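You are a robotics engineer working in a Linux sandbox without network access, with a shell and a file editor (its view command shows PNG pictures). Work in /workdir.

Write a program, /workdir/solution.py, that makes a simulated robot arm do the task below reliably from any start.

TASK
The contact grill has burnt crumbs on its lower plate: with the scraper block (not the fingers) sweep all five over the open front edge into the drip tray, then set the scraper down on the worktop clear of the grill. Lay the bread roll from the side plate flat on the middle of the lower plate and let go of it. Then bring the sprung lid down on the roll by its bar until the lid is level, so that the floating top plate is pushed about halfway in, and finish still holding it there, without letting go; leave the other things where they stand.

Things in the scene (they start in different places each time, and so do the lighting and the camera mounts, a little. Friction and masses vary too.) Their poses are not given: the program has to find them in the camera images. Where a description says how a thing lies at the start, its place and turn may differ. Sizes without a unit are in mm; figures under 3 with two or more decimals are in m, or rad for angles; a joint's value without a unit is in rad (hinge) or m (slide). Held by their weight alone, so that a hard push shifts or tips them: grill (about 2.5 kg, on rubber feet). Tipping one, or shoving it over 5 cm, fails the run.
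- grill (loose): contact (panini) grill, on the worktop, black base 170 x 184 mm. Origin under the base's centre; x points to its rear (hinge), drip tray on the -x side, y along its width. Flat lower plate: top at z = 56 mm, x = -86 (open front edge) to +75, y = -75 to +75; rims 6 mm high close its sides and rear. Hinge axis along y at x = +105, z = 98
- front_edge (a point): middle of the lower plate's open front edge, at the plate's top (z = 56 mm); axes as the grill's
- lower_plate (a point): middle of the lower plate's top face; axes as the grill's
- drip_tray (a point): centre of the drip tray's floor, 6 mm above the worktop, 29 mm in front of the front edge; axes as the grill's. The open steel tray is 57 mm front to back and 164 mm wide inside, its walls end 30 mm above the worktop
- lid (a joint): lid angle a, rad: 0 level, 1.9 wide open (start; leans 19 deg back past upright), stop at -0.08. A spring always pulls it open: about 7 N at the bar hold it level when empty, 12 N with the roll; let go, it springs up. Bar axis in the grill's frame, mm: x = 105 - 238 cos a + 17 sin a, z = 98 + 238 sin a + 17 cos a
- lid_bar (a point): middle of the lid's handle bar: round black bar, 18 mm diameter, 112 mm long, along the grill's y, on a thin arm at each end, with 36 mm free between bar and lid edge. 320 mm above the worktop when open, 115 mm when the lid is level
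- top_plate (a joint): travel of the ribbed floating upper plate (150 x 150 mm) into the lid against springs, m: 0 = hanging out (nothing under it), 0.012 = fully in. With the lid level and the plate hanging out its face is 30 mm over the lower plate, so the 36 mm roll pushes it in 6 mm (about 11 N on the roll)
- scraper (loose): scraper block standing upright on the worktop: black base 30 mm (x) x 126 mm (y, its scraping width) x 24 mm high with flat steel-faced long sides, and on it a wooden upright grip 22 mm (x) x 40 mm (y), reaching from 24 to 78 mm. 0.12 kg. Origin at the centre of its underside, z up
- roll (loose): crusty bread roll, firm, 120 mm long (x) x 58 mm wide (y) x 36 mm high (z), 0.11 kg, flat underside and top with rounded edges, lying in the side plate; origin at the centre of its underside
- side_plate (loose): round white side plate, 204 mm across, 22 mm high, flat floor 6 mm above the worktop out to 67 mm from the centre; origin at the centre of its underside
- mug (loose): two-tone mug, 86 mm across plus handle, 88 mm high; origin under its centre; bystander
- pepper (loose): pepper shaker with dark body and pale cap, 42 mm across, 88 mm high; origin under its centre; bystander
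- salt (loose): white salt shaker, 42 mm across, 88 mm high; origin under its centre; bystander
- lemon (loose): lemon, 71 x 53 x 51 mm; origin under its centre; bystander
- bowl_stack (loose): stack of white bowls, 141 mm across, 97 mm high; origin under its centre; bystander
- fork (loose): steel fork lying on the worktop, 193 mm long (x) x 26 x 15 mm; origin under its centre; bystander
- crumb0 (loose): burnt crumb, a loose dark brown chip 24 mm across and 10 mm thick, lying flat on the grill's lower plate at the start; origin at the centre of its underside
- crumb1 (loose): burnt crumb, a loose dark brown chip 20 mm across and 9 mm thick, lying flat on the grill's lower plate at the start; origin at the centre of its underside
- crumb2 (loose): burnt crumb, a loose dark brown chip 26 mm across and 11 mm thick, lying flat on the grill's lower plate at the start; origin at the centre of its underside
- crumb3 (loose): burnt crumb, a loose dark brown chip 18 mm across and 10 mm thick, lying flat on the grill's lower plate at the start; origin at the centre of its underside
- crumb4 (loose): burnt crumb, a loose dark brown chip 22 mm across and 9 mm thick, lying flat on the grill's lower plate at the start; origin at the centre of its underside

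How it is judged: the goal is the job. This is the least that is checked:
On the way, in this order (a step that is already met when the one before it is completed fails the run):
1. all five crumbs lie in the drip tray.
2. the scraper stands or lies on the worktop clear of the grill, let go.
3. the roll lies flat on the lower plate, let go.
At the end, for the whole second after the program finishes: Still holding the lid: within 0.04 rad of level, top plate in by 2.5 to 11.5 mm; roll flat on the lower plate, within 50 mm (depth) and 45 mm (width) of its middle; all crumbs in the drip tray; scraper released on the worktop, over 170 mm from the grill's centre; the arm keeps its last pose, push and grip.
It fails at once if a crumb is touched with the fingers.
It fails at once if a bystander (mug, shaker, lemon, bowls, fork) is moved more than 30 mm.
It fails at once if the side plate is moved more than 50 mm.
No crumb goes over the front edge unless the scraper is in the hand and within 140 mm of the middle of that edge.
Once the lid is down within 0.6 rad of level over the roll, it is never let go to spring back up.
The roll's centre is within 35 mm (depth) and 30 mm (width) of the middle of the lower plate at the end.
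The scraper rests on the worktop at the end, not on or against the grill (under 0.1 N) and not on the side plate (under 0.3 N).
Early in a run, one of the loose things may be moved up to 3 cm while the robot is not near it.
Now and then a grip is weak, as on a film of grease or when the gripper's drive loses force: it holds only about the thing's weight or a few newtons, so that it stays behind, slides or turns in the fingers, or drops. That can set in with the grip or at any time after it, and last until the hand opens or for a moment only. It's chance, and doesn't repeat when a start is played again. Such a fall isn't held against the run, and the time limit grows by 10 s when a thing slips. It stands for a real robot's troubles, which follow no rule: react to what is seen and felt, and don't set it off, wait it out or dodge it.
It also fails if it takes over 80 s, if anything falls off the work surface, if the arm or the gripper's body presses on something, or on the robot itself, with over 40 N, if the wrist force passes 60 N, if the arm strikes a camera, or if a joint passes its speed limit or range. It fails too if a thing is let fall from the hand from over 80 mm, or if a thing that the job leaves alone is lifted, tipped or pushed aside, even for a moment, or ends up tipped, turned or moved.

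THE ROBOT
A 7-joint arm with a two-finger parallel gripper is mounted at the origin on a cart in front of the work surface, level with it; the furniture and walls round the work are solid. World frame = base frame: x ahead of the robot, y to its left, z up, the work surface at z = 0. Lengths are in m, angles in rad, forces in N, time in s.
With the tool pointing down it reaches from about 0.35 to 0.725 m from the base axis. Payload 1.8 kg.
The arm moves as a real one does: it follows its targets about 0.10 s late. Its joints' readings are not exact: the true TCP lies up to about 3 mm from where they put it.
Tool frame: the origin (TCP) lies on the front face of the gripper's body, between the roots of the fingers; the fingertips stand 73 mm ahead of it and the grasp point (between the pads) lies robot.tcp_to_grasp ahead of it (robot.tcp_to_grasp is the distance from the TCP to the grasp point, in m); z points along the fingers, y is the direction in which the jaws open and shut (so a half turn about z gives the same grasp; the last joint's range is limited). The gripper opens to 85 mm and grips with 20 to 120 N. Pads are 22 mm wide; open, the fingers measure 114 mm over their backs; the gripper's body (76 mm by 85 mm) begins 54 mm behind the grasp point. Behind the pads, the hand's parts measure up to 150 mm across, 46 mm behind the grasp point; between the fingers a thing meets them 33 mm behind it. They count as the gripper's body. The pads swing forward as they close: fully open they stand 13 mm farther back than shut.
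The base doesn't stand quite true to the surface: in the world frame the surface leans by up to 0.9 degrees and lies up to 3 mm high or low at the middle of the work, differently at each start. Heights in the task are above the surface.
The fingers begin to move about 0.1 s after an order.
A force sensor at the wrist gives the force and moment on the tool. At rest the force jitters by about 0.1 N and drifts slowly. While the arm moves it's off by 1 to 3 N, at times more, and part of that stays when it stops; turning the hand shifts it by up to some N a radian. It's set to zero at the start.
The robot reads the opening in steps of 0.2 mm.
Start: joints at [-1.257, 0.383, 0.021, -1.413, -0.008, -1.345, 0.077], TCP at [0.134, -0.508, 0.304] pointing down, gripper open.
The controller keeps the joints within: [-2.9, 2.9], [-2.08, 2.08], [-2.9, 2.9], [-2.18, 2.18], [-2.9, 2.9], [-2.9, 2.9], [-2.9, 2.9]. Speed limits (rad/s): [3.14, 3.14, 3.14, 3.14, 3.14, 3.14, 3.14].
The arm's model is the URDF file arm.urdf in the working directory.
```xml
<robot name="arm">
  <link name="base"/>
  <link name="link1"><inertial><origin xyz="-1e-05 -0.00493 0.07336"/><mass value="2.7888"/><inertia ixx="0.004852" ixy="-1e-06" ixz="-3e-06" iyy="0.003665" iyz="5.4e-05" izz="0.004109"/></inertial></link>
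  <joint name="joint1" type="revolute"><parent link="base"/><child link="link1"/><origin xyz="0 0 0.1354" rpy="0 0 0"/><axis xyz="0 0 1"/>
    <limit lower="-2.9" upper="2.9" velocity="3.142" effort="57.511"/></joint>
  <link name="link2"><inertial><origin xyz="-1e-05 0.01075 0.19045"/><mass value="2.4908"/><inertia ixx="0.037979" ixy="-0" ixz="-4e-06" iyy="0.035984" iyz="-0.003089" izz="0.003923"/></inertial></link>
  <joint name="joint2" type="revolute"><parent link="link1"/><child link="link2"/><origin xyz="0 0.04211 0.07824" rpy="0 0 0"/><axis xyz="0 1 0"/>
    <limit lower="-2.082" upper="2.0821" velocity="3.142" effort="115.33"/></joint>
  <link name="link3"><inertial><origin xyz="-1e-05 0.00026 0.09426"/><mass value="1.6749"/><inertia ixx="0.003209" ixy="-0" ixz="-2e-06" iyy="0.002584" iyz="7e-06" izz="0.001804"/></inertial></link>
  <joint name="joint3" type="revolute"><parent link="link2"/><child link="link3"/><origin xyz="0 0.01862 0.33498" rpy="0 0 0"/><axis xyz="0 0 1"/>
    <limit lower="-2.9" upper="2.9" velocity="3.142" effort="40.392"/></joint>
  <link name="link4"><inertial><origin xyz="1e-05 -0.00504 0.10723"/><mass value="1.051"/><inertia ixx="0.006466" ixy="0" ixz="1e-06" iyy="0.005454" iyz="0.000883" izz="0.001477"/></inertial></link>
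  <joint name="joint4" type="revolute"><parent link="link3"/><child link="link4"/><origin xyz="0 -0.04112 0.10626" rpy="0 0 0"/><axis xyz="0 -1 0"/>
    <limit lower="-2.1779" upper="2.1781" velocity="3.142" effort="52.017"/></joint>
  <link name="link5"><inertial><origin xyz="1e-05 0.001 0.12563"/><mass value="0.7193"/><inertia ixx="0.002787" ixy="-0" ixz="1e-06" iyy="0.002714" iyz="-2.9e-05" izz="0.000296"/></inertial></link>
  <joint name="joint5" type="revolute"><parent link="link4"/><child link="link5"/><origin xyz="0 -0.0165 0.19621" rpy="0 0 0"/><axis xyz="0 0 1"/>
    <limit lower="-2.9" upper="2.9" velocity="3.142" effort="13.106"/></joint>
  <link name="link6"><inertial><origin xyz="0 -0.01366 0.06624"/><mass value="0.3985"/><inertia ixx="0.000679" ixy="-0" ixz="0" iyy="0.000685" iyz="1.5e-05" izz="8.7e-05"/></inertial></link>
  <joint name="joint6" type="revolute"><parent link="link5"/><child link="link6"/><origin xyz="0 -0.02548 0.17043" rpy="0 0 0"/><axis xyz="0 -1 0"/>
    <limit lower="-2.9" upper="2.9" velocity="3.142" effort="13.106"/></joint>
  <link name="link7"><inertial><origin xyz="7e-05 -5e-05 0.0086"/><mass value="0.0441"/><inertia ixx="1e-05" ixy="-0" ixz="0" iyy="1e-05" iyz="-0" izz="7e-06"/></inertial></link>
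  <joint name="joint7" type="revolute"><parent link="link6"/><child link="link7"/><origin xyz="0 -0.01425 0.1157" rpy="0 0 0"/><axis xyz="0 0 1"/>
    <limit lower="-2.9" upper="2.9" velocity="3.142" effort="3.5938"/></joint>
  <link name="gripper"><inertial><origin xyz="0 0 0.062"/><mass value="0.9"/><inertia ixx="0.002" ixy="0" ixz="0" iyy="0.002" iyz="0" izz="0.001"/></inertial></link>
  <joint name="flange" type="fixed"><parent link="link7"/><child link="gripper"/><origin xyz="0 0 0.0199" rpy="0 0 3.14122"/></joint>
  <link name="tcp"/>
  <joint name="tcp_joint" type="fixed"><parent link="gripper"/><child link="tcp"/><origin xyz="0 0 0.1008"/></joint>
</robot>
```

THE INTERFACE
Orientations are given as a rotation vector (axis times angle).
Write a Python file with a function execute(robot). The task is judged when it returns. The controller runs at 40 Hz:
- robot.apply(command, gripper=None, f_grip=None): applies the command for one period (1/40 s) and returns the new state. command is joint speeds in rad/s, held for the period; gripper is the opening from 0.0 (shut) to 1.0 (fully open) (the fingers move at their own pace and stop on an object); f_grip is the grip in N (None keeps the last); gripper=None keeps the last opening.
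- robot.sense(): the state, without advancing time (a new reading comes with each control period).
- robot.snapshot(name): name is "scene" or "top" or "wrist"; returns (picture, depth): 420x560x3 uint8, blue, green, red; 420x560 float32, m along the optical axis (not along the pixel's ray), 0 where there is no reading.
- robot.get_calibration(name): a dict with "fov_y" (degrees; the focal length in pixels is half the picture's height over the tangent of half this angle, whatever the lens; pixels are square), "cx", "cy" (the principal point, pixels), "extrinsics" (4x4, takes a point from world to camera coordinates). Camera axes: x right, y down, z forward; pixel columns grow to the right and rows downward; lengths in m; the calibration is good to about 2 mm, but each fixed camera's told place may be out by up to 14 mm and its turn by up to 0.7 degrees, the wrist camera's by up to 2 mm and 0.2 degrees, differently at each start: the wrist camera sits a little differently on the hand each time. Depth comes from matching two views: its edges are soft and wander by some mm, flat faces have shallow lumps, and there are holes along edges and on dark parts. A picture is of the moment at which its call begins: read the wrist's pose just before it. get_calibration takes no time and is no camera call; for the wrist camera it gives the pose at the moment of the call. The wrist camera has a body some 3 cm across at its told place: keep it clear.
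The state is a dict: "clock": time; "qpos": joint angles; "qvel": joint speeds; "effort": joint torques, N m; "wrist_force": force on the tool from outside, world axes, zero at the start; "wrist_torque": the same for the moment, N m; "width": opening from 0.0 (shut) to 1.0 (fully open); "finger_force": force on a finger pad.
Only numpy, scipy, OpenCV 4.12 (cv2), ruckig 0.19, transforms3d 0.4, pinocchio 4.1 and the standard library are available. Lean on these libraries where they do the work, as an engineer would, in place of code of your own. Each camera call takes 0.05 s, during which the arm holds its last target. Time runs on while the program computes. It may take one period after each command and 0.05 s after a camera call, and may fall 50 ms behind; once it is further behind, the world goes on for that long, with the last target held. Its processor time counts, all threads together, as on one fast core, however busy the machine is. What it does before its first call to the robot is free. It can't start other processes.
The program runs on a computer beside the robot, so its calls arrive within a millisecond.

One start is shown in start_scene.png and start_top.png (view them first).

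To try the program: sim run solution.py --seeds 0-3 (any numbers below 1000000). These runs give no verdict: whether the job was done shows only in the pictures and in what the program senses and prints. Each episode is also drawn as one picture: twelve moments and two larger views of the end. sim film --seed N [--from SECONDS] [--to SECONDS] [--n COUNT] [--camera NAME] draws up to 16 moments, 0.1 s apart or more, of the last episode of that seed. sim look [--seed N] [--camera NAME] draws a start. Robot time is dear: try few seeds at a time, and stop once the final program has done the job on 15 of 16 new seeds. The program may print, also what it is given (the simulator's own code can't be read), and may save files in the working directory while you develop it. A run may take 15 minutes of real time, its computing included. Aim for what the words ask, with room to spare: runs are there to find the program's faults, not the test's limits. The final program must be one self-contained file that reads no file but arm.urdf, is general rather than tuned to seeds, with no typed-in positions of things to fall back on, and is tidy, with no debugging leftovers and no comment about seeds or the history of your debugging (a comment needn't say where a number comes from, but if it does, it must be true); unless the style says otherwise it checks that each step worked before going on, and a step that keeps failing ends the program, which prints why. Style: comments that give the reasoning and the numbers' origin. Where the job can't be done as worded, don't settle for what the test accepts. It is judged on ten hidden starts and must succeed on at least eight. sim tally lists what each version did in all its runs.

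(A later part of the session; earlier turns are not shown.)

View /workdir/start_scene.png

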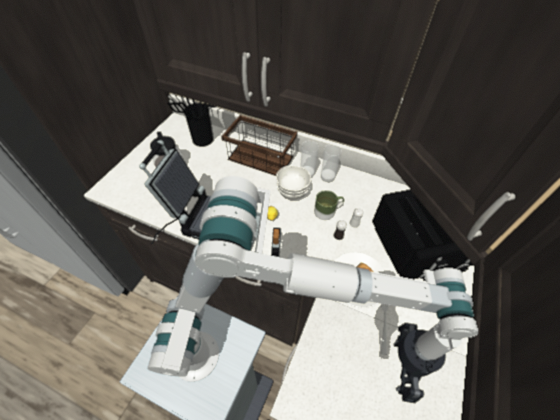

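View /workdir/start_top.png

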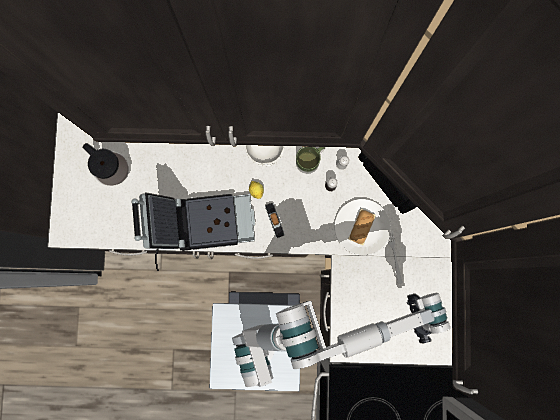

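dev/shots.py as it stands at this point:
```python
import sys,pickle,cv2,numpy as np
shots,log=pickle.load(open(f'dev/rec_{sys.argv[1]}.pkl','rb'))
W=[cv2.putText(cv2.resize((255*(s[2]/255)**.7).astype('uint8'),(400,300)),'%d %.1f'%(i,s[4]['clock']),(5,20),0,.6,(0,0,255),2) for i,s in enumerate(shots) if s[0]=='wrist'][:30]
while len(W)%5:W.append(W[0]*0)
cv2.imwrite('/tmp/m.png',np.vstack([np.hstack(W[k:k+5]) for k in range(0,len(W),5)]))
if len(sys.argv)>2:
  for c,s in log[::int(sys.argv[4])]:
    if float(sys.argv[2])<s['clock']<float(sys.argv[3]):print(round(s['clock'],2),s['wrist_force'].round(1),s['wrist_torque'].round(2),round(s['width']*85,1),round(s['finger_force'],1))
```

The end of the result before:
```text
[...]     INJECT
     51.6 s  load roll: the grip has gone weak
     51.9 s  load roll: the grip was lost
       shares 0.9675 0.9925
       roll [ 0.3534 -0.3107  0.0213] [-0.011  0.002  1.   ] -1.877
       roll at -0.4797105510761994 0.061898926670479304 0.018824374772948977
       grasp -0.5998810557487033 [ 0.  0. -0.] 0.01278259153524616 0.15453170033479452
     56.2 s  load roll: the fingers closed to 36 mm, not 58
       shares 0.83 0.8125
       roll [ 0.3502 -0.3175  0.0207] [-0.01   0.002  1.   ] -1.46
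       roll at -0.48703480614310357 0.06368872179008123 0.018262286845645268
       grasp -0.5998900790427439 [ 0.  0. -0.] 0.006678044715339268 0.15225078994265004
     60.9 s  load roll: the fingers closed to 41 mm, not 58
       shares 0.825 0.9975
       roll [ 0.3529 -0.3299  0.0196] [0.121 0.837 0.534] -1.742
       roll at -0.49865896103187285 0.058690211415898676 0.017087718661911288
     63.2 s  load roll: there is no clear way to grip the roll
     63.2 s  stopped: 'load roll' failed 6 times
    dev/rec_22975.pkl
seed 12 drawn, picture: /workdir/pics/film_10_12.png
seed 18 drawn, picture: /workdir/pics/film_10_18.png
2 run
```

```bash
cd /workdir; python3 dev/shots.py 22975 8.3 9.1 2;echo; python3 dev/shots.py 22975 13.9 14.8 1; echo; python3 dev/shots.py 22975 19.7 20.5 2;echo; python3 dev/shots.py 22975 43.8 44.7 2; cp /tmp/m.png /tmp/m2.png; echo;python3 dev/shots.py 95722 32.1 33 2;echo; python3 dev/shots.py 95722 44.3 46.5 3
python3 - <<'E'
import pickle,numpy as np
for f in '45478 33320 54309 70669 54782'.split():
    s,l=pickle.load(open(f'dev/rec_{f}.pkl','rb'));F=np.array([x[1]['finger_force'] for x in l]);W=np.array([x[1]['width'] for x in l])*85
    print(f,[(round(l[i][1]['clock'],2),round(F[i])) for i in range(3,len(l)-6) if F[i]<.6*F[i-2] and F[i-2]>20 and abs(W[i+5]-W[i])<2])
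E
```

View /tmp/m.png

View /tmp/m2.png

```text
8.32 [ 0.7 -0.2  4.2] [-0.01  0.13  0.01] 39.2 70.8
8.38 [ 0.8 -0.1  3.4] [-0.04  0.06  0.01] 39.2 70.8
8.43 [ 1.3 -1.5 -0.3] [-0.15 -0.12 -0.  ] 39.2 71.0
8.47 [ 1.5 -0.8 -2.5] [-0.06 -0.17 -0.01] 39.5 22.5
8.53 [ 0.4  0.7 -2.7] [ 0.07 -0.04 -0.01] 39.7 13.4
8.57 [-0.9  0.  -1. ] [ 0.01  0.13 -0.  ] 39.0 73.2
8.62 [ 0.7  0.4 -1.1] [ 0.01 -0.02 -0.01] 39.0 73.2
8.68 [ 0.7 -0.2 -1.2] [-0.04 -0.08  0.  ] 39.0 73.2
8.72 [-0.1 -0.  -1.8] [ 0.04 -0.03 -0.  ] 39.0 73.2
8.78 [ 0.2  0.8 -2.1] [ 0.04 -0.02 -0.  ] 39.0 73.2
8.82 [ 0.7  0.3 -1.4] [ 0.01 -0.02  0.  ] 39.0 73.2
8.88 [ 0.3 -0.3 -1.7] [-0.03 -0.01 -0.01] 39.0 73.3
8.93 [ 0.4 -0.1 -1.5] [ 0.01 -0.01 -0.  ] 39.0 73.3
8.97 [ 0.4  0.2 -1.2] [ 0.02 -0.02 -0.01] 39.0 73.3
9.03 [ 0.3  0.1 -1.5] [ 0.02 -0.   -0.  ] 39.0 73.3
9.07 [ 0.1  0.3 -1.2] [ 0.02 -0.   -0.01] 39.0 73.3

13.93 [-3.7  0.2  3.6] [-0.01 -0.48 -0.01] 39.9 3.0
13.95 [0.1 0.5 3.6] [ 0.01 -0.05  0.01] 39.2 70.4
13.97 [ 1.8  0.6 12.6] [0.28 0.07 0.  ] 39.2 72.4
14.0 [ 0.6 -0.1  2.2] [-0.02  0.01  0.01] 39.2 71.1
14.03 [-0.1  2.3 12.5] [-0.04 -0.16 -0.  ] 39.2 72.1
14.05 [ 0.6 -0.2  3. ] [0.01 0.02 0.  ] 39.2 71.2
14.07 [0.4 0.1 6.8] [ 0.05  0.01 -0.01] 39.2 71.3
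14.1 [ 0.8 -0.3  4.1] [ 0.    0.03 -0.  ] 39.2 71.2
14.12 [ 0.5 -0.5  5.5] [ 0.06  0.04 -0.02] 39.2 71.2
14.15 [ 0.7 -0.5  3.9] [-0.02  0.06  0.  ] 39.2 71.2
14.18 [ 0.3 -0.3  5.1] [ 0.02  0.06 -0.01] 39.2 71.2
14.2 [ 1.  -0.6  4. ] [-0.04  0.08 -0.  ] 39.2 71.2
14.22 [ 2.1 -2.2 -1.5] [-0.17 -0.2  -0.  ] 39.2 70.4
14.25 [ 1.1 -1.4 -2.9] [-0.08 -0.1  -0.01] 39.2 70.6
14.28 [ 0.2  0.6 -3.8] [ 0.08 -0.04 -0.01] 39.2 70.6
14.3 [-2.7  3.4  0.8] [0.33 0.32 0.  ] 39.2 70.5
14.32 [-2.4  1.1 -0.4] [ 0.09  0.18 -0.01] 39.2 70.6
14.35 [-0.9 -0.2  0.3] [-0.07  0.03  0.  ] 39.2 70.6
14.38 [ 1.9 -1.1 -2.4] [-0.12 -0.32 -0.01] 39.2 70.6
14.4 [ 0.6  0.4 -1. ] [ 0.05 -0.08 -0.01] 39.2 70.6
14.43 [-0.5 -0.1 -1.3] [ 0.01  0.   -0.  ] 39.2 70.6
14.45 [-0.2 -0.2 -1.5] [-0.03  0.01 -0.  ] 39.2 70.6
14.47 [ 0.  -0.3 -1.5] [-0.02  0.02  0.  ] 39.2 70.6
14.5 [ 0.2  0.3 -1.5] [ 0.01 -0.02  0.  ] 39.2 70.6
14.53 [ 0.5 -0.2 -1.5] [ 0.02 -0.02 -0.  ] 39.2 70.6
14.55 [ 0.3 -0.2 -1.7] [ 0.01 -0.02  0.  ] 39.2 70.6
14.57 [ 0.2  0.4 -2.3] [ 0.   -0.01 -0.  ] 39.2 70.6
14.6 [ 0.2  0.8 -2.4] [ 0.   -0.01 -0.  ] 39.2 70.6
14.62 [-0.8  1.3 -2.4] [ 0.02 -0.01  0.  ] 39.2 70.6
14.65 [-0.7  0.9 -2.7] [ 0.02 -0.   -0.  ] 39.2 70.6
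14.68 [-0.4  0.3 -3. ] [ 0.01 -0.   -0.  ] 39.2 70.6
14.7 [-1.1 -0.3 -2.1] [-0.   -0.01 -0.  ] 39.2 70.6
14.72 [-0.5 -1.7 -3.4] [-0.   -0.02  0.  ] 39.2 70.6
14.75 [-0.4 -0.8 -3.2] [ 0.01 -0.01 -0.  ] 39.2 70.6
14.78 [-0.3 -0.3 -1.8] [ 0.02 -0.02  0.  ] 39.2 70.6

19.73 [0.  0.1 4.1] [-0.   -0.19 -0.01] 39.2 70.9
19.77 [ 3.2 -1.1 -0.2] [-0.12 -0.34 -0.01] 39.3 51.5
19.82 [-0.6  0.3 -2.7] [ 0.02 -0.01 -0.  ] 39.5 30.1
19.88 [-3.6  1.6 -1.7] [ 0.14  0.25 -0.01] 39.5 27.3
19.93 [-0.3  0.3 -0.7] [ 0.06  0.   -0.01] 39.5 27.1
19.98 [-0.5  0.2  1.3] [-0.04  0.01  0.  ] 39.5 27.0
20.02 [ 2.2 -0.1 -0.5] [-0.09 -0.27 -0.01] 39.5 27.0
20.07 [ 0.1 -0.2 -1.9] [ 0.01 -0.01 -0.  ] 39.5 27.0
20.12 [-0.9  0.9 -0.9] [ 0.06  0.12 -0.01] 39.5 27.0
20.18 [ 0.6 -0.4 -0.3] [-0.   -0.02 -0.  ] 39.5 27.0
20.23 [ 1.2 -1.  -1.5] [-0.08 -0.11 -0.  ] 39.5 27.0
20.27 [ 0.1  0.6 -2. ] [ 0.03 -0.02 -0.  ] 39.5 27.0
20.32 [ 0.8  0.1 -1.8] [ 0.02 -0.    0.  ] 39.5 27.0
20.38 [-0.4  0.4 -1.3] [ 0.05  0.07 -0.01] 39.5 27.0
20.43 [ 0.3 -0.1 -1.4] [-0.02 -0.02  0.  ] 39.5 27.0
20.48 [ 0.3  0.3 -1.2] [ 0.02 -0.02 -0.01] 39.5 27.0

43.83 [-0.8  0.7  8.2] [0.5  0.17 0.  ] 57.0 45.6
43.88 [-0.8  0.8  5.1] [0.28 0.14 0.03] 57.0 44.7
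43.92 [-0.8  0.3  0.9] [ 0.11  0.12 -0.  ] 57.2 32.7
43.98 [-0.1 -0.5 -0.4] [ 0.02  0.04 -0.  ] 57.6 5.9
44.02 [ 0.6 -0.6 -0.2] [0.   0.01 0.  ] 57.7 3.3
44.08 [ 0.6 -0.4  0.2] [-0.02 -0.02 -0.01] 57.7 2.9
44.12 [ 0.1 -0.6 -0.7] [-0.01 -0.    0.01] 57.7 2.8
44.17 [-0.  -0.5 -0.2] [-0.05 -0.02  0.  ] 57.7 2.7
44.23 [-0.1  0.2 -0.2] [-0.02  0.01 -0.01] 57.7 2.6
44.27 [0.4 0.  0.1] [-0.03  0.01 -0.01] 57.7 2.4
44.33 [ 0.2 -0.4  0. ] [-0.02  0.01  0.  ] 57.7 2.3
44.38 [ 0.3 -0.5 -0.1] [-0.01  0.01  0.  ] 57.7 2.2
44.42 [ 0.1 -0.5 -0.2] [0. 0. 0.] 57.7 2.5
44.48 [ 0.3 -0.1  0.2] [0.01 0.01 0.01] 57.7 2.8
44.52 [ 0.2 -0.5 -0. ] [ 0.01  0.01 -0.  ] 57.7 2.9
44.58 [-0.1 -0.1 -0.3] [0.   0.02 0.  ] 57.7 2.9
44.62 [-0.3 -0.4 -0.2] [ 0.    0.01 -0.  ] 57.7 2.9
44.67 [ 0. -0.  0.] [-0.    0.01  0.  ] 57.7 2.9

32.12 [ 0.9 -0.3  6.4] [ 0.19 -0.04  0.01] 57.0 45.7
32.17 [ 0.3 -0.5  6. ] [ 0.16 -0.01  0.01] 57.0 45.3
32.23 [ 0.5 -0.8  6.6] [ 0.2  -0.02 -0.  ] 57.0 45.5
32.27 [-0.2 -0.4  4.6] [ 0.07 -0.04  0.01] 57.0 45.3
32.33 [-0.7 -0.6  1.5] [0.01 0.02 0.  ] 57.6 13.4
32.38 [-0.4 -0.1 -0. ] [-0.    0.01  0.01] 57.7 4.1
32.42 [-0.1 -0.6  0.2] [-0.06 -0.04 -0.01] 57.7 3.5
32.48 [ 0.1 -0.7  0.1] [-0.08 -0.03  0.  ] 57.7 3.3
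32.52 [-0.4  0.  -1.2] [-0.02  0.02  0.  ] 57.7 3.2
32.58 [-0.4  0.1 -0.5] [-0.03  0.02 -0.01] 57.7 3.0
32.62 [-1.   0.4  0.1] [-0.04  0.06 -0.01] 57.7 2.9
32.67 [-0.9  0.4  0.1] [ 0.01  0.04 -0.01] 57.7 2.7
32.73 [-0.6  0.4 -0. ] [ 0.    0.04 -0.01] 57.7 2.6
32.77 [-1.1  0.1  0. ] [-0.    0.04 -0.  ] 57.7 2.6
32.83 [-0.3 -0.3  0.3] [-0.01  0.04  0.  ] 57.7 2.5
32.88 [-0.6 -0.2 -0.1] [-0.01  0.04  0.  ] 57.7 3.1
32.92 [-0.9 -0.1 -0.1] [-0.03  0.05  0.  ] 57.7 3.3
32.98 [-0.8 -0.  -0. ] [-0.02  0.04  0.  ] 57.7 3.3

44.35 [-0.4 -0.3 -1. ] [ 0.05  0.28 -0.  ] 85.1 0.0
44.42 [-0.2 -0.1 -0.1] [ 0.05  0.28 -0.  ] 85.1 0.0
44.5 [-0.7 -0.4  0.8] [ 0.02  0.31 -0.01] 85.1 0.0
44.58 [-0.3 -0.1  0.7] [ 0.05  0.27 -0.01] 85.1 0.0
44.65 [-2.6 -0.1  5. ] [-0.19  0.27 -0.08] 79.4 2.0
44.73 [-2.3  1.  10.7] [-0.15 -0.17 -0.07] 69.4 7.4
44.8 [-7.7  5.2 29.5] [ 0.35 -0.65  0.01] 58.8 26.2
44.88 [-5.7  2.6 28.3] [ 0.24 -0.79  0.  ] 58.3 38.5
44.95 [-5.   1.3 26.8] [ 0.26 -0.75 -0.06] 58.3 38.2
45.02 [-3.7  0.7 24.6] [ 0.32 -0.73 -0.02] 58.3 38.8
45.1 [-3.1  0.5 23.1] [ 0.34 -0.74 -0.02] 58.3 39.1
45.17 [ 0.6 -4.   4.3] [-0.56 -0.24 -0.23] 58.1 41.4
45.25 [-0.5 -1.5  4.7] [-0.33  0.03 -0.08] 58.1 42.4
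45.33 [-0.8 -2.   3.6] [-0.4   0.04 -0.12] 58.1 42.1
45.4 [-1.2 -2.3  2.6] [-0.41  0.23 -0.13] 58.1 41.8
45.48 [-0.3 -1.6  1.4] [-0.32  0.2  -0.1 ] 58.1 41.8
45.55 [ 0.4 -1.1 -2.1] [-0.1   0.37 -0.06] 58.1 41.7
45.62 [-1.1 -0.3 -2.1] [0.04 0.34 0.01] 58.1 41.8
45.7 [ 0.3 -0.2 -0.5] [0.13 0.28 0.04] 58.1 41.8
45.77 [-0.6 -1.  -1.4] [ 0.01  0.37 -0.01] 58.1 41.8
45.85 [ 0.4  0.3 -1.3] [ 0.03  0.35 -0.  ] 58.1 41.8
45.92 [-0.2 -1.3 -1.3] [-0.01  0.39 -0.01] 58.1 41.8
46.0 [-0.1 -0.5 -1.9] [ 0.04  0.35 -0.  ] 58.1 41.8
46.08 [ 0.8 -1.1 -1.8] [ 0.04  0.35 -0.  ] 58.1 41.8
46.15 [ 0.  -0.7 -0.8] [ 0.06  0.35 -0.  ] 58.1 41.8
46.23 [ 1.  -0.4 -0.7] [ 0.04  0.34 -0.  ] 58.1 41.8
46.3 [-0.1 -0.1  0.6] [0.05 0.32 0.01] 58.1 41.8
46.38 [-0.   0.1 -0.8] [ 0.04  0.33 -0.  ] 58.1 41.8
46.45 [-0.2  0.7 -0.8] [0.08 0.31 0.02] 58.1 41.8
45478 []
33320 []
54309 []
70669 [(26.68, 14), (26.7, 10)]
54782 [(7.78, 22), (7.8, 12), (7.83, 9)]
```

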